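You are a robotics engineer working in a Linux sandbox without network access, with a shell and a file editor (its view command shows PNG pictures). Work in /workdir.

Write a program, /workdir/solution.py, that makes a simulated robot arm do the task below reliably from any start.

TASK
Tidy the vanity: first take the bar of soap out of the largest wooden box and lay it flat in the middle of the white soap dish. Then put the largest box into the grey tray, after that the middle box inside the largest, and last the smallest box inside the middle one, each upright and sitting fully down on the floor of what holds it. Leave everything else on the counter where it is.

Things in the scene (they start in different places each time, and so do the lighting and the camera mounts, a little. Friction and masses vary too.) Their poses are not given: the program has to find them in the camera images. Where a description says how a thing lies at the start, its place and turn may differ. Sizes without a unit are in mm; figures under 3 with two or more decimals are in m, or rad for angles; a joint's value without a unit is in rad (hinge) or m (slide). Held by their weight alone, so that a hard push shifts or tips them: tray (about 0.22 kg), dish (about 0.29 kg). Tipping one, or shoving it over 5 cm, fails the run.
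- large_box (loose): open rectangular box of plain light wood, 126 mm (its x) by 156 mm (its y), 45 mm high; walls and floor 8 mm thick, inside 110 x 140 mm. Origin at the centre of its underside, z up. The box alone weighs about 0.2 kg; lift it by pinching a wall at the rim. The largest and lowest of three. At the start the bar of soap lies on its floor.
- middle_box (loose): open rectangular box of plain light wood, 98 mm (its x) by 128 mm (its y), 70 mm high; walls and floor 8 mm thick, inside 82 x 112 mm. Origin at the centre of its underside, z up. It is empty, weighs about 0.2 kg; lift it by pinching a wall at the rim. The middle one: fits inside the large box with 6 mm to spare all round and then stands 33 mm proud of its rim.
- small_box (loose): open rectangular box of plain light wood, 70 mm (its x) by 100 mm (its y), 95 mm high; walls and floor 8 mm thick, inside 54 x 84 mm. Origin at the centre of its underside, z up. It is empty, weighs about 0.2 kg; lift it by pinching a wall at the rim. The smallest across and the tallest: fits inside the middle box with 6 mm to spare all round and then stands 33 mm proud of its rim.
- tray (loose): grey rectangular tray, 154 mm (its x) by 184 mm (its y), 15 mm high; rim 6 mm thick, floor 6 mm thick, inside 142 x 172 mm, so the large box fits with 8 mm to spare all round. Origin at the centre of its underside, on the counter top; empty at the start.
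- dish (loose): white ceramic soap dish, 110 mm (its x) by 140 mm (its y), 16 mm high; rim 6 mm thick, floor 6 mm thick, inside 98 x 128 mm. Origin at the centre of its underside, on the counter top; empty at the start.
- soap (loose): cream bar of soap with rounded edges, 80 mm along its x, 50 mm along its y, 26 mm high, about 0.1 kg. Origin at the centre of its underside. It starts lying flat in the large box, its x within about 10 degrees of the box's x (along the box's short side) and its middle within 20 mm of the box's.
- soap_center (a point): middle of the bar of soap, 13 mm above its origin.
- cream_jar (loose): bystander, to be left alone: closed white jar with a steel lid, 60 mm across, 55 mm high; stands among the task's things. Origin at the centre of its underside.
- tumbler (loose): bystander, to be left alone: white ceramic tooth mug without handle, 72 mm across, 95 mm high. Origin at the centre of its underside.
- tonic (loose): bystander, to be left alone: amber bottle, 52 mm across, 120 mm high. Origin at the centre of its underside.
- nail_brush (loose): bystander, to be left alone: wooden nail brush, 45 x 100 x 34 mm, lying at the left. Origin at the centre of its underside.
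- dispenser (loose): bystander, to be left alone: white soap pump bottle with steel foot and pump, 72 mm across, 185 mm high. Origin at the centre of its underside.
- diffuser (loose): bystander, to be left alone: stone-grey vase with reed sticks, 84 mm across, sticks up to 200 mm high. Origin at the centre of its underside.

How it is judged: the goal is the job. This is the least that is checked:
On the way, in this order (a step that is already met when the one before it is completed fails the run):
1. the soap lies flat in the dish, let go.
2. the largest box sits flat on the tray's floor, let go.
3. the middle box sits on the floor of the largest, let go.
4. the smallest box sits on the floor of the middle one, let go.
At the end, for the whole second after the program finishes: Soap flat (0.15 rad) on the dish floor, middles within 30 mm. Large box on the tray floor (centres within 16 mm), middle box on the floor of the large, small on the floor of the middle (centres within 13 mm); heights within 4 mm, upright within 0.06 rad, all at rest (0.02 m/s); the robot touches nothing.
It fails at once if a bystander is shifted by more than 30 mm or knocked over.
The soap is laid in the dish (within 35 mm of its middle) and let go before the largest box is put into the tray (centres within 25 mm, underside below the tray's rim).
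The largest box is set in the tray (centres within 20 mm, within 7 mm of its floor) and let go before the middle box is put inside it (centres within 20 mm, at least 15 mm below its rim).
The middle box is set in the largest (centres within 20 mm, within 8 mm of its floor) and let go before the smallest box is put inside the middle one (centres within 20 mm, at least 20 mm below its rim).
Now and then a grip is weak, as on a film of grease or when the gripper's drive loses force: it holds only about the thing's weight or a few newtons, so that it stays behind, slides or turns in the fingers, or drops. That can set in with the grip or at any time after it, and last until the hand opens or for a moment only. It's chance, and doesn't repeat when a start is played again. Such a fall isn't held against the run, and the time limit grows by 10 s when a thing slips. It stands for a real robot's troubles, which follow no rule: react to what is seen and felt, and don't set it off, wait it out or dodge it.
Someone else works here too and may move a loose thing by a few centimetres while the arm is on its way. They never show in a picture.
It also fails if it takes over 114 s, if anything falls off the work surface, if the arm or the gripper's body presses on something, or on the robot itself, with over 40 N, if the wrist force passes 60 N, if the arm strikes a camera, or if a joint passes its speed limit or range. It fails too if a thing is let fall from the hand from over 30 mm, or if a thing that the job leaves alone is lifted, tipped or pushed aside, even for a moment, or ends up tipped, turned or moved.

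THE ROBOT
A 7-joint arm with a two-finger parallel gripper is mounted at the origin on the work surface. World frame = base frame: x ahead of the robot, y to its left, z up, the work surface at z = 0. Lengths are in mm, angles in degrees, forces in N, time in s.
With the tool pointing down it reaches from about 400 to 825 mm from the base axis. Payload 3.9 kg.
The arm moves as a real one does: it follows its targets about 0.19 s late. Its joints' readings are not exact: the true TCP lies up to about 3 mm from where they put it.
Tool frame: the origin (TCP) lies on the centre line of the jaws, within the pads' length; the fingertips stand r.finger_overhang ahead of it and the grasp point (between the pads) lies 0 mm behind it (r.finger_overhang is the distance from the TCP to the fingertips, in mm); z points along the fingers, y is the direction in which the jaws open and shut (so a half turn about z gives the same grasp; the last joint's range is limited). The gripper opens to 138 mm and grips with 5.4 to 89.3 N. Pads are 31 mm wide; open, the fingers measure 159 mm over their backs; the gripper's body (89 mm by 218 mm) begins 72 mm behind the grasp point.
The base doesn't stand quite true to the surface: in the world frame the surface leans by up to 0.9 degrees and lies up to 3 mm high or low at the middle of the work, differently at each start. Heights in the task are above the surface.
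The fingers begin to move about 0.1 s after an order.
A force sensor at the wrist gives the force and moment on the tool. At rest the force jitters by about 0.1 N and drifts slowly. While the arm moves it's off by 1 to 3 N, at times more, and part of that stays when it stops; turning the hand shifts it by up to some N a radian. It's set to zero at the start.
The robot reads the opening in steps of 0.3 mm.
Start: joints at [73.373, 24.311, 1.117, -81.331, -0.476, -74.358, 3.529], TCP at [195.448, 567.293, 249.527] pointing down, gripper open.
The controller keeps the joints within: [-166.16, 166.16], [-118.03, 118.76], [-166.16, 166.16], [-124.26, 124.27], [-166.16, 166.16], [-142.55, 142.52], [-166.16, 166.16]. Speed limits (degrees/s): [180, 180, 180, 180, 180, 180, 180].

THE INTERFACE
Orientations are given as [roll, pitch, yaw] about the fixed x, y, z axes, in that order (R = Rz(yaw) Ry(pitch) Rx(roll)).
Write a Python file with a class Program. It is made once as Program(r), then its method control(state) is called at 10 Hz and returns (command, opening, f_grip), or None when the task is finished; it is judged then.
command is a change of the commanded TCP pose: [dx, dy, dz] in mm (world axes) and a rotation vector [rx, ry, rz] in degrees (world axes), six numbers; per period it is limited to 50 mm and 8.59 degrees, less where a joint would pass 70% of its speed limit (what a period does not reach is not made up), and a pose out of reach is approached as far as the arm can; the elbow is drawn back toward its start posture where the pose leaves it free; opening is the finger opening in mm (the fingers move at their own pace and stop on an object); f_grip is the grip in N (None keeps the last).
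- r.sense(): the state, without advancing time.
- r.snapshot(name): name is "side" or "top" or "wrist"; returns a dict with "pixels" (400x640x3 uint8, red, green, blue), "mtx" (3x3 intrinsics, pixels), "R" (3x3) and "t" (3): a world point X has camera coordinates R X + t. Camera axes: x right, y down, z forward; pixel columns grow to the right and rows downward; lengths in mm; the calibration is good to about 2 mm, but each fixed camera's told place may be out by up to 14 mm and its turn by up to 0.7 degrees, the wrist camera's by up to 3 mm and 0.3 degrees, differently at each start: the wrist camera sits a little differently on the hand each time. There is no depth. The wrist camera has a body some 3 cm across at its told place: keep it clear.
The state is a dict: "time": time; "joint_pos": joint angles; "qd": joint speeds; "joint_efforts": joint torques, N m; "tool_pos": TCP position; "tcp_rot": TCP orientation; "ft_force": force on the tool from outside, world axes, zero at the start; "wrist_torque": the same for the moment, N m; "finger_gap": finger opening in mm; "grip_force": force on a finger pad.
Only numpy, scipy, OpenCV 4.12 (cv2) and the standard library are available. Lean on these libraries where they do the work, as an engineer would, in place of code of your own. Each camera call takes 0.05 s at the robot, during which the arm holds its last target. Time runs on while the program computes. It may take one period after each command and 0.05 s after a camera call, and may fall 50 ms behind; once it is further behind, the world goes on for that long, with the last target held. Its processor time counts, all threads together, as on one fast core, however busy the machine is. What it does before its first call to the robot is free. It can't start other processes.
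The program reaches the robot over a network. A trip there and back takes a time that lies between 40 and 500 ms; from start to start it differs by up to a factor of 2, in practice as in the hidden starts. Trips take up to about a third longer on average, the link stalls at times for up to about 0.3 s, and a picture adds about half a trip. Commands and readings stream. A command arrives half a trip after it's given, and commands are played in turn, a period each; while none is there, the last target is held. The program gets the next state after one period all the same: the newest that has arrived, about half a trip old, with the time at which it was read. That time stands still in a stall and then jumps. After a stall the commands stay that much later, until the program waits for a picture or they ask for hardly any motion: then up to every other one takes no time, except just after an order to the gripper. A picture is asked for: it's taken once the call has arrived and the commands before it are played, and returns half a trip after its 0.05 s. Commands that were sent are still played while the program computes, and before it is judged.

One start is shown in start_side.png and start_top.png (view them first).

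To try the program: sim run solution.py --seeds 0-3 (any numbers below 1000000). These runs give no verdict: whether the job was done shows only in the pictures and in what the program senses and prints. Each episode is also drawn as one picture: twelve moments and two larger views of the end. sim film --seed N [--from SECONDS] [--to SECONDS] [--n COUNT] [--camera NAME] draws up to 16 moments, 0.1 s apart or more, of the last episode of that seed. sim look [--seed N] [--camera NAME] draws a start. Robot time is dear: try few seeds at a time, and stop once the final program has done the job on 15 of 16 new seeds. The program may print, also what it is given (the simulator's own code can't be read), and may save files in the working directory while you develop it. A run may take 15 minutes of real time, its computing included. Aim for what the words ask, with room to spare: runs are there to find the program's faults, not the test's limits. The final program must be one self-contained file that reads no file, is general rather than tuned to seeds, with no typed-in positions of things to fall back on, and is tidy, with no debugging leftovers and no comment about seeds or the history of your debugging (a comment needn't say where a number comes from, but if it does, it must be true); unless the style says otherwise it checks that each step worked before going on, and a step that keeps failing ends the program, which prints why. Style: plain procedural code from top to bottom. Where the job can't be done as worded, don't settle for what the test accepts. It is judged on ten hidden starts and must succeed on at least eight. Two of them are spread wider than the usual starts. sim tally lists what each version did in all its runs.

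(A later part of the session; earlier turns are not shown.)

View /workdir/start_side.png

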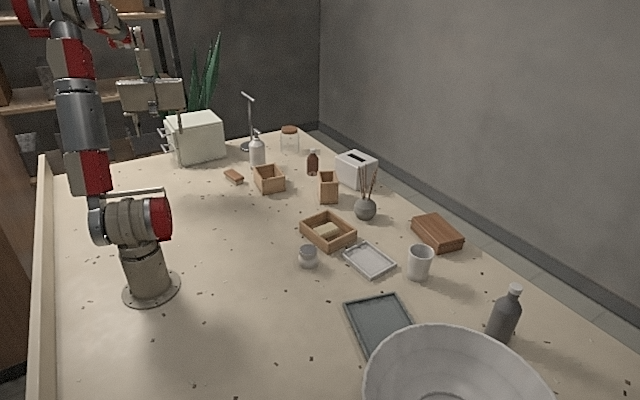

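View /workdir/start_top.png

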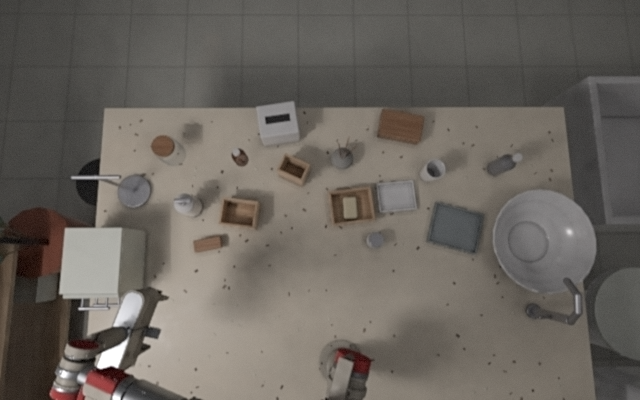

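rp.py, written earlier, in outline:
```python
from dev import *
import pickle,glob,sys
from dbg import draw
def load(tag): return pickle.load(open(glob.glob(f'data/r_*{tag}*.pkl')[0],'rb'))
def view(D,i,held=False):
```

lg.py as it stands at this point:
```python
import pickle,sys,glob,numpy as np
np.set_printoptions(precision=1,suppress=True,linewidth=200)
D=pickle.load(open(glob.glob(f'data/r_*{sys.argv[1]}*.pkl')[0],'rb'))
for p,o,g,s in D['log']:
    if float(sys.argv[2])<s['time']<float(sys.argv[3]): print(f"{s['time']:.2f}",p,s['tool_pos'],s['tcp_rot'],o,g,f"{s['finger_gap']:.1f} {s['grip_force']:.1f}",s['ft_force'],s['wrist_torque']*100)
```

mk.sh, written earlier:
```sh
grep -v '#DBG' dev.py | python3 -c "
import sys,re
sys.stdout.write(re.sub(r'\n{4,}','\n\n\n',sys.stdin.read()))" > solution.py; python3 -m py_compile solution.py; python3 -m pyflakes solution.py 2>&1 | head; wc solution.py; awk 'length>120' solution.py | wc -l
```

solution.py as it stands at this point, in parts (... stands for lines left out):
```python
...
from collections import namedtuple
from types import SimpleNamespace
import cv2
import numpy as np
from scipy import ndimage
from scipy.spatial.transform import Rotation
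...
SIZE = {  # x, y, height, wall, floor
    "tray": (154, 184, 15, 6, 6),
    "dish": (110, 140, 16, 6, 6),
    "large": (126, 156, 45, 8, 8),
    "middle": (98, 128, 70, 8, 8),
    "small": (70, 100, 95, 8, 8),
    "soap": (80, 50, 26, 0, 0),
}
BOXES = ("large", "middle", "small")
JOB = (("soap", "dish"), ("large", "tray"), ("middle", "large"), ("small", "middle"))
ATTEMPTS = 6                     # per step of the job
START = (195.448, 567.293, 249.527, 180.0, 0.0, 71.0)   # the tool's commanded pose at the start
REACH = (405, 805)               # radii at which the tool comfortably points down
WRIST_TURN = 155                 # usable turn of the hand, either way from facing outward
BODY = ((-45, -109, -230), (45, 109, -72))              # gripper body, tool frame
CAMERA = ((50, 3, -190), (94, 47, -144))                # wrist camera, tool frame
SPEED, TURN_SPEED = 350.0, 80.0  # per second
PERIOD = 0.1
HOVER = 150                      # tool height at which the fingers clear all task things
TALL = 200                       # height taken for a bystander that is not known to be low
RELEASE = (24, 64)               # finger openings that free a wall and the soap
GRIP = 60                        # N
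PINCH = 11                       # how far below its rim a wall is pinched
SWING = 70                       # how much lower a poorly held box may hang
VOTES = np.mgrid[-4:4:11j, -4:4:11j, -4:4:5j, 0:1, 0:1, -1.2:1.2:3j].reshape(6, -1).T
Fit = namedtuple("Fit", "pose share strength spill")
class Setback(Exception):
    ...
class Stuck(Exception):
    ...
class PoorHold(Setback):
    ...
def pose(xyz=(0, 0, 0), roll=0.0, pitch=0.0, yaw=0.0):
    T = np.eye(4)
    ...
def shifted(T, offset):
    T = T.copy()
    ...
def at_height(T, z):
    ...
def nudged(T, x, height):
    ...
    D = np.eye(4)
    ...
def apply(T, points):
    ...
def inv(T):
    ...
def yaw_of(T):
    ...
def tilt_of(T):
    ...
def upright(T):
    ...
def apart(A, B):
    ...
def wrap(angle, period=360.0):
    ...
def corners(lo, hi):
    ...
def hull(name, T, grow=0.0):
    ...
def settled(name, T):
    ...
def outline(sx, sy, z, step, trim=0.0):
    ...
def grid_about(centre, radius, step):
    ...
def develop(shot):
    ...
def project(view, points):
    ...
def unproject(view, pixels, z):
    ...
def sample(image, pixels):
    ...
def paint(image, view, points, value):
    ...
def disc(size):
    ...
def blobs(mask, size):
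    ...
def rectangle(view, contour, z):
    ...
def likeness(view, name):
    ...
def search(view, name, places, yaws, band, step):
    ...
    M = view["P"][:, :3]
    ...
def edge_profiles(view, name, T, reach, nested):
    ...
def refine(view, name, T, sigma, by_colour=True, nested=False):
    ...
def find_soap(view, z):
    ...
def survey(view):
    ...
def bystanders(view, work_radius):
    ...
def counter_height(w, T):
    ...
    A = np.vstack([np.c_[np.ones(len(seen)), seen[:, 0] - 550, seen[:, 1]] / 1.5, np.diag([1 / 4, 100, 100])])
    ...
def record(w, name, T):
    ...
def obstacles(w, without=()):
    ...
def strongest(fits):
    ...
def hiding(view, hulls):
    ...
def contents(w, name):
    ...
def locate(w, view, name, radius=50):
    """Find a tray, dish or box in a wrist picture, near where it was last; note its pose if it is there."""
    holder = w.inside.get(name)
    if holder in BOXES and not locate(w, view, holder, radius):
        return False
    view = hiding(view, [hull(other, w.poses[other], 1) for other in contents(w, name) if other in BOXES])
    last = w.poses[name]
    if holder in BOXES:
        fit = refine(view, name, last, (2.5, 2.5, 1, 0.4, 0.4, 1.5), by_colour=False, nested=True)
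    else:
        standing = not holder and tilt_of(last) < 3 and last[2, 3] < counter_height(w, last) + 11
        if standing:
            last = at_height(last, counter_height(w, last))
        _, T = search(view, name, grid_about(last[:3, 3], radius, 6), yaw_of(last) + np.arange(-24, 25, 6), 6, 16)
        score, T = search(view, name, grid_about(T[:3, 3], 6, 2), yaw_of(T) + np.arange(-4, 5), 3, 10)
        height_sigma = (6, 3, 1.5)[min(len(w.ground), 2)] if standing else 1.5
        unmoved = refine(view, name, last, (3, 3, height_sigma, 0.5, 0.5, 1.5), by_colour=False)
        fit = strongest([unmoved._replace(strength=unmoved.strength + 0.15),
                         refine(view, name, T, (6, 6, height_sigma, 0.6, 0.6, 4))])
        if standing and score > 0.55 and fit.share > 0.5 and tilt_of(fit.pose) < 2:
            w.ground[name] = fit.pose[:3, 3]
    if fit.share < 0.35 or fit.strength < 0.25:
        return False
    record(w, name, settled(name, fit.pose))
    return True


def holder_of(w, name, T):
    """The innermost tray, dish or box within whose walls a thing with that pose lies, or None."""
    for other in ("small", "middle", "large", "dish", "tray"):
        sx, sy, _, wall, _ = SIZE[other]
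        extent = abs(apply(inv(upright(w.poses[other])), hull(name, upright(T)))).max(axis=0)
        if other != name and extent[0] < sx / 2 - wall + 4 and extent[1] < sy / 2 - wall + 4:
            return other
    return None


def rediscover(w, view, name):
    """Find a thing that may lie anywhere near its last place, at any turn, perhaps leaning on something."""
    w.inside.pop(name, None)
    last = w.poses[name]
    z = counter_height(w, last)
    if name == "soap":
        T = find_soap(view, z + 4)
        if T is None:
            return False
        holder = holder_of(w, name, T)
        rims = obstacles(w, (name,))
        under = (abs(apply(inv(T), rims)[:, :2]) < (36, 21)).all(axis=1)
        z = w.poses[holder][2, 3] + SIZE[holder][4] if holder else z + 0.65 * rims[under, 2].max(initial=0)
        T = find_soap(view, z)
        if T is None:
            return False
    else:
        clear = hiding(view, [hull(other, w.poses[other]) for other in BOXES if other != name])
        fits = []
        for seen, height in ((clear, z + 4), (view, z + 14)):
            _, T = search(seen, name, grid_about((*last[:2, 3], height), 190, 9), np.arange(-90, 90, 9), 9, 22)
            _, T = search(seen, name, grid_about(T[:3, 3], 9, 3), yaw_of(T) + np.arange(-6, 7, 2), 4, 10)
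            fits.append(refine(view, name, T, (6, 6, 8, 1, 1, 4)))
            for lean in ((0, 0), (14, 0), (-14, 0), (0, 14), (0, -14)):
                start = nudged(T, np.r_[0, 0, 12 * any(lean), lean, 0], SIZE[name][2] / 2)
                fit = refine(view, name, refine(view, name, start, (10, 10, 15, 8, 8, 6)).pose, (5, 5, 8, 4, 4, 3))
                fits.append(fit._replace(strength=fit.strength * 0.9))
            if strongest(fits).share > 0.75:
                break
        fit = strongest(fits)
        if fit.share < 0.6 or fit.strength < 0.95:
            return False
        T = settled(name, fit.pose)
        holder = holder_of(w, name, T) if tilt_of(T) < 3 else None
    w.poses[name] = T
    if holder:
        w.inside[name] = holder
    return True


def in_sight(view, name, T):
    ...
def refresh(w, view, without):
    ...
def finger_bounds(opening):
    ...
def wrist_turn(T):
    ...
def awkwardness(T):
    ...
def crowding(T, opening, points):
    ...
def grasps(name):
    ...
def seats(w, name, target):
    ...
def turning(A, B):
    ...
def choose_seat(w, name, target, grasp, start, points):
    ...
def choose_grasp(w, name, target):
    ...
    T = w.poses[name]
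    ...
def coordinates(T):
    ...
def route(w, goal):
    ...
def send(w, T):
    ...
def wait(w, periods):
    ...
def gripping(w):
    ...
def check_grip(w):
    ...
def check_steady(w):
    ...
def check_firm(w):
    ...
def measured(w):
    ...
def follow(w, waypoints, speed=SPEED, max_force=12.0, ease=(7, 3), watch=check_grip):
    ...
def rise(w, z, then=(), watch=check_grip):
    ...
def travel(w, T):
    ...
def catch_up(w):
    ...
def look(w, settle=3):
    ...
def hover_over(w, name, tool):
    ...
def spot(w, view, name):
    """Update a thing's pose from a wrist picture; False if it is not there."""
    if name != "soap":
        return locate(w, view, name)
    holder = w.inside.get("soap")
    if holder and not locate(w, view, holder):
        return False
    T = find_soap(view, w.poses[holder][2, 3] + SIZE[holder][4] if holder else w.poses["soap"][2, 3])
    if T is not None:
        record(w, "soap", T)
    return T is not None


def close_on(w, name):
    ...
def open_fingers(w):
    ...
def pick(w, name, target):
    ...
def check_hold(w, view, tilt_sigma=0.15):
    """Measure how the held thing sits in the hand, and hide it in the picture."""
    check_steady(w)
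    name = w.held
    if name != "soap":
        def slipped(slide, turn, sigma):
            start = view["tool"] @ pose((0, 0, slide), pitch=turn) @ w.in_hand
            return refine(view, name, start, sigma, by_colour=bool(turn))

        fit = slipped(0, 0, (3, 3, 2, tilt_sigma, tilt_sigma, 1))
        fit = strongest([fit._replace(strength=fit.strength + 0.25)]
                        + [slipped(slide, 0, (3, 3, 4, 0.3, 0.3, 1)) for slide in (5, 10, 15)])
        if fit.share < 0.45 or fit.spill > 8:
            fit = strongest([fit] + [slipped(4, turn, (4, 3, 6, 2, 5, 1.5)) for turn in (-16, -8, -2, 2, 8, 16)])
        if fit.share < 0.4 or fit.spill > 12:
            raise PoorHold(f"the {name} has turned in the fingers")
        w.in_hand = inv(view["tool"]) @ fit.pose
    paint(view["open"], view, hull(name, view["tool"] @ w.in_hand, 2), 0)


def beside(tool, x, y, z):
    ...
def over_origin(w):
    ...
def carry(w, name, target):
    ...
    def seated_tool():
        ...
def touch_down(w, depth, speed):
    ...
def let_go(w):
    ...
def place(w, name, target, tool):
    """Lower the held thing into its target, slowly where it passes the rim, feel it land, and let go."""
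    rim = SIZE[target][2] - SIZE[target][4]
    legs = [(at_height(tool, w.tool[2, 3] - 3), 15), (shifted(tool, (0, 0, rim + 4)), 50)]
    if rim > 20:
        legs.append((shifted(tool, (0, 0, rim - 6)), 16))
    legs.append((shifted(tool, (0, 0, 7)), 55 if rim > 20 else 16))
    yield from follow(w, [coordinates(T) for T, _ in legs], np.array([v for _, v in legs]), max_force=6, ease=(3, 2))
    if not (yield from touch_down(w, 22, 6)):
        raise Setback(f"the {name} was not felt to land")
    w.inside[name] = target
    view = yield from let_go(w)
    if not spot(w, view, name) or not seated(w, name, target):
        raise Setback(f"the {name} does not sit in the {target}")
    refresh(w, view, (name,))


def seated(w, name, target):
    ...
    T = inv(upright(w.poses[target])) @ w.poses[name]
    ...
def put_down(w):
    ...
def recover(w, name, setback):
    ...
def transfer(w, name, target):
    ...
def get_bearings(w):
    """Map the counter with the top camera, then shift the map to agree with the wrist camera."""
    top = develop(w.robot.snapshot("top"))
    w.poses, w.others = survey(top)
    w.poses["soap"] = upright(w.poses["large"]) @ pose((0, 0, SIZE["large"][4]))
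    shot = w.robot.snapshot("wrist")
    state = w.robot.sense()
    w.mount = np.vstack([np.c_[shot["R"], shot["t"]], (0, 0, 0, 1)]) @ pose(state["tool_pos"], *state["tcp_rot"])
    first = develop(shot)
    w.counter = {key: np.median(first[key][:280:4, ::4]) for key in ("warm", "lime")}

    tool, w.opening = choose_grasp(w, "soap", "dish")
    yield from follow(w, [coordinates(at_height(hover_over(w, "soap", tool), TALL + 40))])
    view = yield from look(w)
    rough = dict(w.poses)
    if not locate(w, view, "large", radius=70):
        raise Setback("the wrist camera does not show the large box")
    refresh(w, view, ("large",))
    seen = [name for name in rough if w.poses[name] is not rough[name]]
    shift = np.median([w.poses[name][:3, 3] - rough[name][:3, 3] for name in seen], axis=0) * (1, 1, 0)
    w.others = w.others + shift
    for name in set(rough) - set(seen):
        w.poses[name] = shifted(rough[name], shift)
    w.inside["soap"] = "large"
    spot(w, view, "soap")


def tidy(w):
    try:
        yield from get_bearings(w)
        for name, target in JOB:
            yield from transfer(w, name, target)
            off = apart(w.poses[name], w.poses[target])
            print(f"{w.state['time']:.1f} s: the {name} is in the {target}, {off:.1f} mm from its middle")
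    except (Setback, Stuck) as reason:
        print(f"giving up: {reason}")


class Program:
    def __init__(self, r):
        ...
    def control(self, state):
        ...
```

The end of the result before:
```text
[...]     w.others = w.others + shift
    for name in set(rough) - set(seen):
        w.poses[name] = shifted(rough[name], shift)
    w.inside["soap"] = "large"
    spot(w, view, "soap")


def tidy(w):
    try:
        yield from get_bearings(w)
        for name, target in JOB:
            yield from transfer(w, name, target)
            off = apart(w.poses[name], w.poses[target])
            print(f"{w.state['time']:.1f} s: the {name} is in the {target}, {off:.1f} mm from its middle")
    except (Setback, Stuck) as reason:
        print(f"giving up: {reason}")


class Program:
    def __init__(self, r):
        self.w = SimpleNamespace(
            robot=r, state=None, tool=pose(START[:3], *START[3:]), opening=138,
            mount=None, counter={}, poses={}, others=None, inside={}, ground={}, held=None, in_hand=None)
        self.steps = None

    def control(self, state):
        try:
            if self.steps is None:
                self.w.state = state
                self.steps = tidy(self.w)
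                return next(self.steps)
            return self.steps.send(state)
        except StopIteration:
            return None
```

```bash
cd /workdir; grep ": score" o.txt | awk '{print $5,$7,$1}' | sort -n | head -6; grep "held " o.txt | awk '{print $4,$6,$8,$2}' | sort -n | head -4; cat > z7.py <<'E'
from rp import *
import os,io,contextlib
for f in sorted(glob.glob('data/r_*.pkl'),key=os.path.getmtime)[-12:]:
    D=pickle.load(open(f,'rb')); row=[]
    for i,V in enumerate(D['views']):
        if 'shot' not in V: continue
        P=V['poses']
        for name,target in JOB[1:]:
            prev=D['views'][i-1]['poses']
            if apart(P[name],P[target])<8 and apart(prev[name],prev[target])>30:
                w=SimpleNamespace(poses=dict(P),inside={},ground={'t':P['tray'][:3,3]},others=np.zeros((0,3)))
                with contextlib.redirect_stdout(io.StringIO()): ok=rediscover(w,view(D,i),name); s=ok and seated(w,name,target)
                row.append(f"{name}:{ok},{s},{(w.poses[name]-P[name])[:3,3]}")
    print(f[9:-4],*row)
E
python3 z7.py
```

```text
0.35 0.52 middle:
0.42 1.00 large:
0.47 0.75 middle:
0.48 1.70 large:
0.51 0.86 middle:
0.51 1.42 large:
0.59 1.07 0 middle:
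0.60 1.19 0 large:
0.66 0.77 0 small:
0.67 0.68 0 middle:
6970_415 large:True,True,[ 1.8 -0.7 -0.4] middle:True,False,[-15.7  -7.9  23. ] small:False,False,[0. 0. 0.]
6987_135 large:True,True,[ 2.5  0.4 -2.1]
7125_173 large:True,True,[ 3.3 -0.3 -1.3] middle:True,False,[-16.   -5.5  22. ] small:False,False,[0. 0. 0.]
7130_135 large:True,True,[-0.7  1.6  7.5] middle:False,False,[0. 0. 0.] small:False,False,[0. 0. 0.]
7226_375
7251_479 large:True,True,[ 2.5 -1.8 -0.3] middle:True,False,[-16.1  -6.9  22.8] small:False,False,[0. 0. 0.]
7252_656 large:True,True,[1.4 0.3 1.2] middle:False,False,[0. 0. 0.] small:False,False,[0. 0. 0.]
7254_25 large:False,False,[0. 0. 0.] middle:True,False,[-14.4  -9.2  21.6] small:False,False,[0. 0. 0.]
7484_375 large:True,True,[ 1.7 -1.5 -1.8] middle:True,False,[-13.2 -11.6  20.1] small:False,False,[0. 0. 0.]
7485_986 large:True,True,[ 0.5 -0.2 -0.4] middle:True,False,[11.9  2.4 -0.6] small:False,False,[0. 0. 0.]
7485_654 large:True,True,[ 0.5 -0.3 -0.5] middle:True,False,[-2.3 10.6 -0.2] small:False,False,[0. 0. 0.]
7488_200 large:True,True,[ 1.9 -0.5  0.6] middle:True,False,[ 15.5 -21.4  34.3] small:False,False,[0. 0. 0.]
```

```bash
cd /workdir; grep -B3 -A3 "share 0.35\|share 0.42" o.txt | cut -c1-150; cat > z8.py <<'E'
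from rp import *
import os,io,contextlib
NS=(2.5, 2.5, 1, 0.4, 0.4, 1.5)
for f in sorted(glob.glob('data/r_*.pkl'),key=os.path.getmtime)[-22:]:
    D=pickle.load(open(f,'rb')); row=[]
    for i,V in enumerate(D['views']):
        if 'shot' not in V: continue
        P=V['poses']
        for name,target in JOB[1:]:
            prev=D['views'][i-1]['poses']
            if apart(P[name],P[target])<8 and apart(prev[name],prev[target])>30:
                v=view(D,i)
                if name!='large':
                    t=refine(v,name,P[target]@pose((0,0,8)),NS,False,True); row.append(f"{name} {t.share:.2f} {t.strength:.2f} |")
                if name!='small':
                    n=BOXES[BOXES.index(name)+1]
                    t=refine(v,n,P[name]@pose((0,0,8)),NS,False,True); row.append(f"(no {n} {t.share:.2f} {t.strength:.2f})")
    print(f[9:-4],*row)
E
python3 z8.py
```

```text
        look 15 t=54.2 [ 576.8 -455.5  125.6  179.8    0.2    4.4] err [ 0.7 -0.5  0.8] 0.00 gap 7.7 grip 52 [-0.5  0.3 -2.8]
          held middle: share 0.68 str 0.74 spill 0 [ 0.2 -0.3  0.3] tilt 0.2
          REFIT middle: share 0.77 str 1.01 spill 0 [ 0.7 -0.2  0.2] [-0.1 -0.5  0.1]
          large: score 0.39 share 0.42 str 1.00 [ 573.1 -393.5    2. ] yaw 4.3 tilt 0.0 moved [-0.4  0.2 -0.3] -0.0
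          landed -1.0 from expected [-0.1 -0.4]
        look 16 t=60.3 [ 551.6 -457.2  154.3  180.     0.     4.3] err [ 2.7 -0.7 -0.4] -0.01 gap 24.0 grip 0 [ 0.1 -0.2 -0.2]
          large: score 0.43 share 0.51 str 1.42 [ 573.7 -393.8    2.2] yaw 4.3 tilt 0.0 moved [ 0.2 -0.2 -0. ] 0.1
--
          landed -0.5 from expected [ 0.3 -0.1]
        look 21 t=78.6 [ 551.  -444.   187.2  180.     0.     4.3] err [ 6.3 -1.6  0.9] 0.05 gap 24.0 grip 0 [-0.2 -0.3 -0.2]
          large: score 0.37 share 0.57 str 1.92 [ 573.8 -393.6    1.9] yaw 4.7 tilt 0.1 moved [-0.2  0.2 -0.3] 0.5
          middle: score 0.00 share 0.35 str 0.52 [ 573.5 -394.5    9.4] yaw 5.2 tilt 0.0 moved [ 1.2 -0.4  0.1] 0.3
          small: score 0.00 share 0.95 str 1.24 [ 571.9 -394.6   17. ] yaw 4.6 tilt 0.1 moved [-1.6 -0.   0.1] -0.5
          seated small: [-1.7  0.   7.6] yaw -0.5
    done
5882_821 (no middle 0.44 0.64)
5903_524 (no middle 0.33 0.39) middle 0.68 1.03 | (no small 0.23 0.35) small 0.77 1.08 |
6355_496 (no middle 0.38 0.62) middle 0.52 1.15 | (no small 0.45 0.48) small 0.85 1.33 |
6359_667 (no middle 0.30 0.49) middle 0.66 1.26 | (no small 0.45 0.43) small 0.90 1.33 |
6361_25 (no middle 0.28 0.51) middle 0.88 1.40 | (no small 0.39 0.30) small 0.97 1.22 |
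6361_821 (no middle 0.43 0.65) middle 0.96 1.59 | (no small 0.47 0.52) small 0.95 1.36 |
6657_659 (no middle 0.18 0.41) middle 0.59 1.25 | (no small 0.29 0.36) small 0.73 1.05 |
6664_364
6965_898 (no middle 0.37 0.49) middle 0.87 1.31 | (no small 0.35 0.33) small 0.88 1.26 |
6967_521 (no middle 0.49 0.43) middle 0.73 1.15 | (no small 0.41 0.28) small 0.76 0.98 |
6970_415 (no middle 0.47 0.44) middle 0.66 1.20 | (no small 0.42 0.43) small 0.88 1.14 |
6987_135 (no middle 0.33 0.57)
7125_173 (no middle 0.32 0.47) middle 0.57 1.16 | (no small 0.30 0.35) small 0.51 1.05 |
7130_135 (no middle 0.42 0.59) middle 0.60 1.24 | (no small 0.39 0.40) small 0.75 1.17 |
7226_375
7251_479 (no middle 0.38 0.42) middle 0.73 1.06 | (no small 0.46 0.38) small 0.59 0.93 |
7252_656 (no middle 0.39 0.44) middle 0.74 1.31 | (no small 0.42 0.42) small 0.90 1.34 |
7254_25 (no middle 0.33 0.49) middle 0.73 1.07 | (no small 0.46 0.36) small 0.62 1.07 |
7484_375 (no middle 0.28 0.50) middle 0.60 1.42 | (no small 0.32 0.39) small 0.67 1.06 |
7485_986 (no middle 0.47 0.66) middle 0.95 1.80 | (no small 0.33 0.29) small 0.80 1.13 |
7485_654 (no middle 0.50 0.60) middle 0.89 1.26 | (no small 0.64 0.42) small 0.82 1.30 |
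7488_200 (no middle 0.53 0.62) middle 0.89 1.65 | (no small 0.24 0.18) small 0.95 1.24 |
```

```bash
cd /workdir; cat > ed.py <<'E'
s=open('dev.py').read()
def rep(a,b,n=1):
    global s
    assert s.count(a)==n,(s.count(a),a)
    s=s.replace(a,b)
rep('''        fit = refine(view, name, last, (2.5, 2.5, 1, 0.4, 0.4, 1.5), by_colour=False, nested=True)
''','''        fit = refine(view, name, last, PLAY, by_colour=False, nested=True)
''')
rep("VOTES =","""PLAY = (2.5, 2.5, 1, 0.4, 0.4, 1.5)                     # how far a nested box may be from where expected
VOTES =""")
rep('''def holder_of(''','''def find_nested(w, view, name, holder, expected):
    """Whether a box is seen down inside another, with edges too strong for wood grain; notes its pose if so."""
    fit = refine(view, name, expected, PLAY, by_colour=False, nested=True)
    print(f"      nested {name}: share {fit.share:.2f} str {fit.strength:.2f}", (fit.pose - expected)[:3, 3])  #DBG
    if fit.share < 0.45 or fit.strength < 0.8:
        return False
    w.poses[name], w.inside[name] = settled(name, fit.pose), holder
    return True


def holder_of(''')
rep('''    else:
        clear = hiding(''','''    else:
        target = dict(JOB)[name]
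        if target in BOXES and apart(last, w.poses[target]) < 80:
            if find_nested(w, view, name, target, w.poses[target] @ pose((0, 0, SIZE[target][4]))):
                return True
        clear = hiding(''')
rep('''    if name != "soap":
        return locate(w, view, name)
    holder = w.inside.get("soap")
''','''    holder = w.inside.get(name)
    if name != "soap":
        return find_nested(w, view, name, holder, w.poses[name]) if holder in BOXES else locate(w, view, name)
''')
rep('''    legs = [(at_height(tool, w.tool[2, 3] - 3), 15), (shifted(tool, (0, 0, rim + 4)), 50)]
    if rim > 20:
        legs.append((shifted(tool, (0, 0, rim - 6)), 16))
    legs.append((shifted(tool, (0, 0, 7)), 55 if rim > 20 else 16))
''','''    legs = [(at_height(tool, w.tool[2, 3] - 3), 15), (shifted(tool, (0, 0, rim + 4)), 50)]
    if target in BOXES:
        legs += [(shifted(tool, (0, 0, rim - 6)), 16), (shifted(tool, (0, 0, 7)), 55)]
    elif target == "tray":
        legs.append((shifted(tool, (0, 0, 7)), 16))
''')
rep("touch_down(w, 22, 6)","touch_down(w, w.tool[2, 3] - tool[2, 3] + 15, 6)")
rep('''    if not locate(w, view, "large", radius=70):
        raise Setback("the wrist camera does not show the large box")
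    refresh(w, view, ("large",))
    seen = [name for name in rough if w.poses[name] is not rough[name]]
    shift = np.median([w.poses[name][:3, 3] - rough[name][:3, 3] for name in seen], axis=0) * (1, 1, 0)
    w.others = w.others + shift
    for name in set(rough) - set(seen):
        w.poses[name] = shifted(rough[name], shift)
''','''    locate(w, view, "large", radius=70)
    refresh(w, view, ("large",))
    seen = [name for name in rough if w.poses[name] is not rough[name]]
    if seen:
        shift = np.median([w.poses[name][:3, 3] - rough[name][:3, 3] for name in seen], axis=0) * (1, 1, 0)
        w.others = w.others + shift
        for name in set(rough) - set(seen):
            w.poses[name] = shifted(rough[name], shift)
''')
rep('''    except (Setback, Stuck) as reason:''','''    except (Setback, Stuck) as reason:''')
open('dev.py','w').write(s)
E
python3 ed.py; python3 z7.py; python3 - <<'E'
from rp import *
D=load('216987')
for i,V in enumerate(D['views']):
    if 'tool' in V and V['tool'][2,3]>200 and i>5:
        t=refine(view(D,i),'middle',V['poses']['large']@pose((0,0,8)),PLAY,False,True); print(i,t.share,t.strength)
E
echo '{"middle":random.SystemRandom().randint(58,72),"small":random.SystemRandom().randint(64,80)}' > inject.txt; sim run dev.py --seeds 50,51 > o.txt;  grep -v "grasp cost\|held \|: score\|soap blob\|look \|cand" o.txt | cut -c1-200; mv inject.txt inject.off
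```

```text
6970_415 large:True,True,[ 1.8 -0.7 -0.4] middle:True,True,[1.4 0.4 0.2] small:True,True,[1.2 0.2 0.7]
6987_135 large:True,True,[ 2.5  0.4 -2.1]
7125_173 large:True,True,[ 3.3 -0.3 -1.3] middle:True,True,[0.9 0.6 1. ] small:True,True,[0.4 1.7 0.4]
7130_135 large:True,True,[-0.7  1.6  7.5] middle:True,True,[-3.3 -0.2 -7.9] small:True,True,[ 1.8  0.2 -0.7]
7226_375
7251_479 large:True,True,[ 2.5 -1.8 -0.3] middle:True,True,[ 1.7 -1.1  0.5] small:True,True,[ 0.2 -0.5  1.4]
7252_656 large:True,True,[1.4 0.3 1.2] middle:True,True,[0.  0.4 2.1] small:True,True,[ 0.8 -1.   0.3]
7254_25 large:False,False,[0. 0. 0.] middle:True,True,[1.2 0.4 0.3] small:True,True,[ 1.1 -0.4  1.3]
7484_375 large:True,True,[ 1.7 -1.5 -1.8] middle:True,True,[ 0.5  0.4 -0.1] small:True,True,[ 0.7 -0.5  0.5]
7485_986 large:True,True,[ 0.5 -0.2 -0.4] middle:True,True,[ 0.   0.2 -0.2] small:True,True,[ 0.6 -0.2  1. ]
7485_654 large:True,True,[ 0.5 -0.3 -0.5] middle:True,True,[ 0.1 -0.8 -0. ] small:True,True,[ 0.1  0.6 -0.2]
7488_200 large:True,True,[ 1.9 -0.5  0.6] middle:True,True,[-0.2 -0.9  1. ] small:True,True,[-0.6 -0.5  0.2]
12 0.6451612903225806 0.78698194
18 0.6370967741935484 0.75723314
24 0.6048387096774194 0.7711427
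30 0.6209677419354839 0.76374954
seed 50: ran (82.28 s, 0.78 s of it while the program computed)
  peaks (forces smoothed over 0.04 s; joint_speed as a share of its limit): {'wrist_N': 47.34, 'joint_speed': 0.38}
  printed:
    {'tray': 0.81, 'dish': 0.86, 'large': 0.73, 'middle': 0.88, 'small': 0.71}
      soap t=3.6
    8.3 s: the grip on the soap is weak
          landed 1.1 from expected [ 0.2 -0.1]
          seated soap: [ 1.1 -0.4  6. ] yaw 89.7
    23.3 s: the soap is in the dish, 1.1 mm from its middle
      large t=23.3
          landed 0.0 from expected [-0.2 -0.1]
          seated large: [0.5 0.2 5.4] yaw -0.1
    43.5 s: the large is in the tray, 0.5 mm from its middle
      middle t=43.5
    INJECT middle 55.9667
          landed 20.9 from expected [ 2.1 -2.4]
          nested middle: share 0.51 str 1.03 [ 1.9 -0.3  0.3]
          seated middle: [-1.9  0.2 29.2] yaw 0.1
    59.4 s: the middle does not sit in the large
          nested middle: share 0.98 str 2.33 [ 4.  -1.9  0.1]
          seated middle: [-4.1  1.7  8.1] yaw -0.1
    62.7 s: the middle is in the large, 4.5 mm from its middle
      small t=62.7
    INJECT small 76.6833
    77.4 s: the small slipped out of the fingers
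          nested small: share 0.52 str 1.36 [-2.6 -1.7  0.1]
          seated small: [2.5 1.8 8.1] yaw 2.3
    80.9 s: the small is in the middle, 3.1 mm from its middle
    saved 217716_229
seed 51: ran (82.36 s, 0.81 s of it while the program computed)
  peaks (forces smoothed over 0.04 s; joint_speed as a share of its limit): {'wrist_N': 49.0, 'joint_speed': 0.29}
  printed:
    {'tray': 0.78, 'dish': 0.91, 'large': 0.79, 'middle': 0.8, 'small': 0.86}
      soap t=2.9
    7.8 s: the grip on the soap is weak
          landed -1.3 from expected [ 0.2 -0.3]
          seated soap: [ 2.4 -0.3  6. ] yaw -89.6
    22.5 s: the soap is in the dish, 2.5 mm from its middle
      large t=22.5
          landed 1.2 from expected [2.5 0. ]
          seated large: [ 2.9 -1.   8. ] yaw 0.1
    41.1 s: the large is in the tray, 3.1 mm from its middle
      middle t=41.1
    45.7 s: the grip on the middle is weak
    INJECT middle 53.7333
    54.3 s: the hand met something on its way
          REFIT middle: share 0.73 str 0.89 spill 0 [ -4.6   0.4 -19. ] [-0.2 -0.  -0.2]
          landed 5.9 from expected [ 0.3 -0.5]
          nested middle: share 0.51 str 0.83 [ 1.4  0.8 -0. ]
          seated middle: [ 1.5  0.6 13.9] yaw 0.1
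    64.4 s: the middle is in the large, 1.6 mm from its middle
      small t=64.4
    INJECT small 77.825
          landed 4.1 from expected [0.8 0.1]
          nested small: share 0.62 str 0.86 [-2.1 -0.8  0.4]
          seated small: [-2.2 -0.5 12.6] yaw -0.2
    80.9 s: the small is in the middle, 2.3 mm from its middle
    saved 217720_900
seed 50 drawn, picture: /workdir/pics/film_34_50.png
seed 51 drawn, picture: /workdir/pics/film_34_51.png
2 run
```

```bash
cd /workdir; python3 lg.py 217716 55.7 57.6 | cut -c1-140; echo;  python3 lg.py 217720 53.6 55.4 | cut -c1-140;  python3 lg.py 217720 77.8 79.2 | cut -c1-140
```

```text
55.78 [ 618.7 -233.6   96.5] [ 618.7 -233.6  107. ] [180.   -0.3 -93. ] 0 60 7.7 60.0 [ 1.4 -0.1 -2.1] [-0.4  5.7 -1.4]
55.85 [ 618.7 -233.6   92.5] [ 618.7 -233.6  105.6] [180.   -0.3 -93. ] 0 60 7.7 60.0 [ 0.8  0.  -1.6] [-0.6  4.3 -1.2]
55.97 [ 618.7 -233.6   87.4] [ 618.7 -233.6  103.6] [180.   -0.3 -93. ] 0 60 7.7 60.0 [ 1.7  0.3 -2. ] [-0.2  4.7 -1.4]
56.01 [ 618.7 -233.6   81.9] [ 618.7 -233.6  102.9] [180.   -0.3 -93. ] 0 60 7.7 60.0 [ 1.4  0.1 -1.9] [-0.5  2.9 -2. ]
56.17 [ 618.7 -233.6   77.4] [ 618.8 -233.6   99.9] [180.   -0.3 -93. ] 0 60 7.7 60.0 [ 1.3 -0.3 -1.6] [-1.8  2.3 -3.9]
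56.25 [ 618.7 -233.6   74.6] [ 618.8 -233.7   98.1] [180.   -0.3 -93. ] 0 60 7.7 60.0 [ 1.   0.2 -1.8] [-0.9  7.5 -1. ]
56.37 [ 618.7 -233.6   73.7] [ 618.9 -233.7   94.2] [-180.    -0.3  -93. ] 0 60 9.0 0.0 [ 0.7  0.7 -0. ] [-0.3 -0.1 -1. ]
56.48 [ 618.7 -233.6   73.1] [ 619.1 -233.9   89.9] [-179.9   -0.3  -93. ] 0 60 10.6 0.0 [0.  0.2 1.3] [-1.3  1.4 -2.7]
56.58 [ 618.7 -233.6   72.5] [ 618.7 -234.2   88.3] [180.   -0.4 -93.2] 0 60 7.7 1.5 [-7.3  1.5  9.1] [  7.3 123.8  -3.8]
56.64 [ 618.7 -233.6   87.6] [ 619.7 -235.2   87.6] [-179.8   -0.4  -93.1] 0 60 6.4 59.9 [-3.9  2.3 26.1] [52.8 99.3 -2.1]
56.78 [ 618.7 -233.6   87.6] [ 620.8 -236.    87.4] [-179.6   -0.6  -92.9] 24 60 6.7 59.9 [-7.2  4.7 40.4] [ 92.4 149.6  -1.2]
56.89 [ 618.7 -233.6   87.6] [ 621.4 -236.5   87.2] [-179.5   -0.6  -92.8] 24 60 6.7 59.9 [-7.6  5.4 44.4] [102.9 161.2  -1.1]
56.98 [ 618.7 -233.6   87.6] [ 621.7 -236.7   87.2] [-179.4   -0.7  -92.7] 24 60 6.7 59.9 [-8.2  5.6 46.3] [109.8 166.2  -1.2]
57.08 [ 618.7 -233.6   87.6] [ 621.7 -236.8   87.3] [-179.4   -0.7  -92.7] 24 60 6.7 59.9 [-7.2  4.9 44.8] [101.  153.   -1.9]
57.17 [ 618.7 -233.6   87.6] [ 622.  -236.8   85.6] [-179.3   -0.7  -92.7] 24 60 8.6 0.0 [ 0.3 -1.9  4.2] [-25.5  -0.8  -0.7]
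57.17 [ 618.7 -233.6   87.6] [ 622.  -236.8   85.6] [-179.3   -0.7  -92.7] 24 60 8.6 0.0 [ 0.3 -1.9  4.2] [-25.5  -0.8  -0.7]
57.37 [ 618.7 -233.6   88. ] [ 617.6 -233.4   81.4] [179.9  -0.2 -92.8] 24 60 23.7 0.0 [ 2.3  0.6 -5. ] [  5.1 -12.   -2.4]
57.49 [ 618.7 -233.6   89. ] [ 617.2 -234.2   82.5] [179.8  -0.2 -92.9] 24 60 24.0 0.0 [ 2.5 -0.7 -1.1] [-3.5 -7.1 -1.4]
57.57 [ 618.7 -233.6   90.7] [ 614.9 -233.7   84.1] [179.4  -0.2 -93. ] 24 60 24.0 0.0 [-0.2  0.6  2.5] [ 3.7 13.1 -0.5]

53.63 [590.5  21.4  98.3] [590.7  21.5 109.8] [180.    0.3 -82.3] 0 60 7.7 60.0 [ 0.3  0.9 -3.1] [-5.3 12.2  0.1]
53.73 [590.5  21.4  94.2] [590.6  21.3 107.2] [179.9   0.3 -82.3] 0 60 7.7 60.0 [ 0.   0.8 -3.3] [-6.9  9.5 -1. ]
53.81 [590.5  21.4  89.2] [590.6  21.3 105.5] [179.9   0.3 -82.3] 0 60 7.7 60.0 [ 0.4  1.1 -3.1] [-7.1  9.7 -0.4]
53.92 [590.5  21.4  83.7] [590.6  21.4 103.4] [179.9   0.3 -82.3] 0 60 7.7 60.0 [-0.   1.1 -3.1] [-6.4  9.5 -0.9]
54.02 [590.5  21.4  79.1] [590.6  21.4 101.2] [179.8   0.3 -82.3] 0 60 7.7 60.0 [ 0.3  0.9 -3.8] [-5.6 10.1  0.2]
54.11 [590.5  21.4  76.4] [590.8  21.3  99.1] [179.9   0.2 -82.3] 0 60 9.3 0.0 [-0.5  0.6 -1.9] [-2.4  1.7 -0.4]
54.23 [590.5  21.4  75.5] [590.9  21.1  94.9] [179.9   0.2 -82.2] 0 60 10.6 0.0 [-0.3 -0.1 -2.4] [-5.9  4.2 -0.4]
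54.32 [590.5  21.4  96.8] [591.3  21.2  91.8] [179.9   0.2 -81.7] 0 60 6.7 60.1 [-2.6  1.6 12.3] [16.5 64.6 23.3]
54.43 [590.5  21.4  96.8] [591.6  21.2  91.5] [180.    0.1 -81.7] 0 60 6.7 60.1 [-9.3  1.9 38.6] [ 24.3 193.2   1.8]
54.52 [590.5  21.4  96.8] [593.5  20.9  91.5] [-179.7   -0.2  -81.7] 0 60 6.7 60.0 [-8.3  2.2 45.2] [ 51.1 177.4   4.4]
54.62 [590.5  21.4  96.8] [596.3  20.3  91.5] [-179.4   -0.4  -81.5] 0 60 6.7 60.0 [-9.3  1.7 47.1] [ 58.8 196.2   9.3]
54.71 [590.5  21.4  96.8] [598.2  19.9  91.6] [-179.2   -0.5  -81.4] 0 60 6.7 60.0 [-4.1  1.6 35.1] [40.7 86.8  6.7]
54.81 [590.5  21.4  97.1] [596.6  19.7  91.8] [-179.2   -0.5  -81.4] 0 60 6.7 60.2 [ 0.8  0.3 17.8] [ -6.  -61.    3.3]
54.92 [590.5  21.4  98.1] [594.2  19.6  91.8] [-179.6    0.   -81.9] 0 60 6.7 60.2 [ 2.9 -0.7 10.4] [ -3.9 -62.6  -0.9]
55.03 [590.5  21.4  99.7] [592.9  20.4  91.8] [-179.8    0.1  -82.1] 0 60 6.7 60.1 [2.5 0.2 9.1] [-11.5 -60.8  -0.4]
55.12 [590.5  21.4 101.7] [592.5  20.4  91.8] [-179.9    0.1  -82.1] 0 60 6.7 60.1 [2.7 0.4 8.8] [ -2.7 -57.9  -0.4]
55.22 [590.5  21.4 104.4] [592.   20.6  91.8] [-180.     0.1  -82.1] 0 60 6.7 60.1 [2.6 0.7 7.3] [ -2.6 -51.7  -0.4]
55.33 [590.5  21.4 108.8] [591.   20.8  91.8] [179.9   0.2 -82.1] 0 60 6.7 60.0 [1.9 1.  5.3] [ -3.9 -41.5  -0.9]
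77.83 [612.   22.5 110.7] [612.1  22.5 113.7] [179.5   0.3 -82.7] 0 60 7.7 60.0 [ 0.3  0.9 -2.9] [-6.6  5.3 -0.8]
77.92 [612.   22.5 110.1] [612.1  22.3 112.9] [179.5   0.3 -82.7] 0 60 7.7 60.0 [ 0.4  0.8 -3.2] [-3.7  6.3  0.2]
78.03 [612.   22.5 109.5] [612.1  22.1 112.3] [179.5   0.3 -82.7] 0 60 7.7 60.0 [ 0.2  0.7 -3.2] [-8.6  5.7 -0. ]
78.10 [612.   22.5 108.9] [612.1  22.7 111.8] [179.5   0.3 -82.7] 0 60 8.0 0.5 [-0.1  0.9 -2.4] [-2.4  2.7  0.6]
78.22 [612.   22.5 108.3] [612.6  22.6 111.4] [179.6   0.3 -82.7] 0 60 10.6 0.0 [ 0.8  0.5 -1.6] [-8.4 -5.5 -1.3]
78.28 [612.   22.5 107.7] [612.4  22.6 111.1] [179.6   0.3 -82.7] 0 60 10.6 0.0 [ 0.1  1.1 -1.1] [-3.8  2.3 -0. ]
78.42 [612.   22.5 110.8] [612.7  22.6 110.8] [179.6   0.3 -82.3] 0 60 7.7 59.8 [-1.   0.6  2.4] [ 2.5 -5.9  4.5]
78.51 [612.   22.5 110.8] [612.8  22.6 110.8] [179.6   0.3 -82.4] 24 60 7.7 59.8 [-0.7  1.2  4.4] [ 9.9 -0.8  4.7]
78.62 [612.   22.5 110.8] [612.7  22.6 110.6] [179.6   0.3 -82.5] 24 60 7.7 59.9 [-1.2  1.   8.5] [12.9 -5.5  5.2]
78.72 [612.   22.5 110.8] [612.8  22.6 110.7] [179.6   0.3 -82.5] 24 60 7.7 59.9 [-1.3  1.1  9.3] [12.6 -4.2  4.8]
78.83 [612.   22.5 110.8] [612.9  22.5 110.1] [179.7   0.3 -82.5] 24 60 9.6 0.0 [ 0.2  0.  -0.5] [-5.2  0.6 -0.9]
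78.91 [612.   22.5 111.2] [612.1  22.2 109.1] [179.5   0.3 -82.6] 24 60 20.8 0.0 [-0.2  0.1 -2.1] [-10.3   3.3  -0.4]
79.03 [612.   22.5 112.2] [611.4  22.3 108.7] [179.4   0.4 -82.7] 24 60 23.7 0.0 [-0.6  1.  -3.1] [-1.6  4.6 -0.9]
79.13 [612.   22.5 113.9] [611.5  22.3 108.9] [179.4   0.4 -82.7] 24 60 24.0 0.0 [ 0.3  1.3 -2.3] [-3.7 -3.4 -1. ]
```

```bash
cd /workdir; cat > ed.py <<'E'
s=open('dev.py').read()
def rep(a,b,n=1):
    global s
    assert s.count(a)==n,(s.count(a),a)
    s=s.replace(a,b)
rep("(shifted(tool, (0, 0, 7)), 55)]","(shifted(tool, (0, 0, 7)), 35)]")
a=s.index("def find_nested("); b=s.index("def holder_of(")
s=s[:a]+'''def find_nested(w, view, name, holder, expected, strength=0.75):
    """Whether a box is seen inside another, with edges too strong for wood grain; notes its pose if so."""
    on_floor = at_height(expected, w.poses[holder][2, 3] + SIZE[holder][4])
    fit = strongest([refine(view, name, T, PLAY, by_colour=False, nested=True) for T in (expected, on_floor)])
    print(f"      nested {name}: share {fit.share:.2f} str {fit.strength:.2f}", (fit.pose - expected)[:3, 3])  #DBG
    if fit.share < 0.45 or fit.strength < strength:
        return False
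    w.poses[name], w.inside[name] = settled(name, fit.pose), holder
    return True


'''+s[b:]
rep("w.poses[target] @ pose((0, 0, SIZE[target][4]))):","w.poses[target] @ pose((0, 0, SIZE[target][4])), strength=1.05):")
open('dev.py','w').write(s)
E
python3 ed.py; sh mk.sh; ls inject*; grep -n "dbg\|DBG\|seed\|pickle\|inject" solution.py; sim run solution.py --seeds 1000-1003 | cut -c1-220
```

```text
 1093  6865 50223 solution.py
0
inject.off
seed 1000: ran (80.88 s, 1.08 s of it while the program computed)
  peaks (forces smoothed over 0.04 s; joint_speed as a share of its limit): {'wrist_N': 15.26, 'joint_speed': 0.36}; upsets: ['dish was moved 30 mm at 6.8 s']
  printed:
    21.9 s: the soap is in the dish, 1.6 mm from its middle
    39.2 s: the large is in the tray, 1.8 mm from its middle
    58.4 s: the middle is in the large, 0.8 mm from its middle
    79.5 s: the small is in the middle, 1.0 mm from its middle
seed 1001: ran (81.97 s, 1.02 s of it while the program computed)
  peaks (forces smoothed over 0.04 s; joint_speed as a share of its limit): {'wrist_N': 17.5, 'joint_speed': 0.27}; upsets: ['dish was moved 31 mm at 11.7 s']
  printed:
    21.1 s: the soap is in the dish, 1.7 mm from its middle
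    37.9 s: the large is in the tray, 1.2 mm from its middle
    56.8 s: the middle is in the large, 1.1 mm from its middle
    80.5 s: the small is in the middle, 0.5 mm from its middle
seed 1002: ran (81.51 s, 0.71 s of it while the program computed)
  peaks (forces smoothed over 0.04 s; joint_speed as a share of its limit): {'wrist_N': 12.97, 'joint_speed': 0.56}
  printed:
    8.6 s: the grip on the soap is weak
    21.9 s: the soap is in the dish, 1.1 mm from its middle
    26.9 s: the grip on the large is weak
    40.9 s: the large is in the tray, 0.7 mm from its middle
    60.3 s: the middle is in the large, 0.6 mm from its middle
    80.1 s: the small is in the middle, 0.7 mm from its middle
seed 1003: ran (79.5 s, 0.94 s of it while the program computed)
  peaks (forces smoothed over 0.04 s; joint_speed as a share of its limit): {'wrist_N': 26.57, 'joint_speed': 0.45}; upsets: ['dish was moved 34 mm at 11.9 s']
  printed:
    22.1 s: the soap is in the dish, 1.5 mm from its middle
    41.1 s: the large is in the tray, 1.7 mm from its middle
    60.0 s: the middle is in the large, 0.8 mm from its middle
    78.1 s: the small is in the middle, 1.4 mm from its middle
seed 1000 drawn, picture: /workdir/pics/film_38_1000.png
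seed 1001 drawn, picture: /workdir/pics/film_38_1001.png
seed 1002 drawn, picture: /workdir/pics/film_38_1002.png
seed 1003 drawn, picture: /workdir/pics/film_38_1003.png
4 run
```

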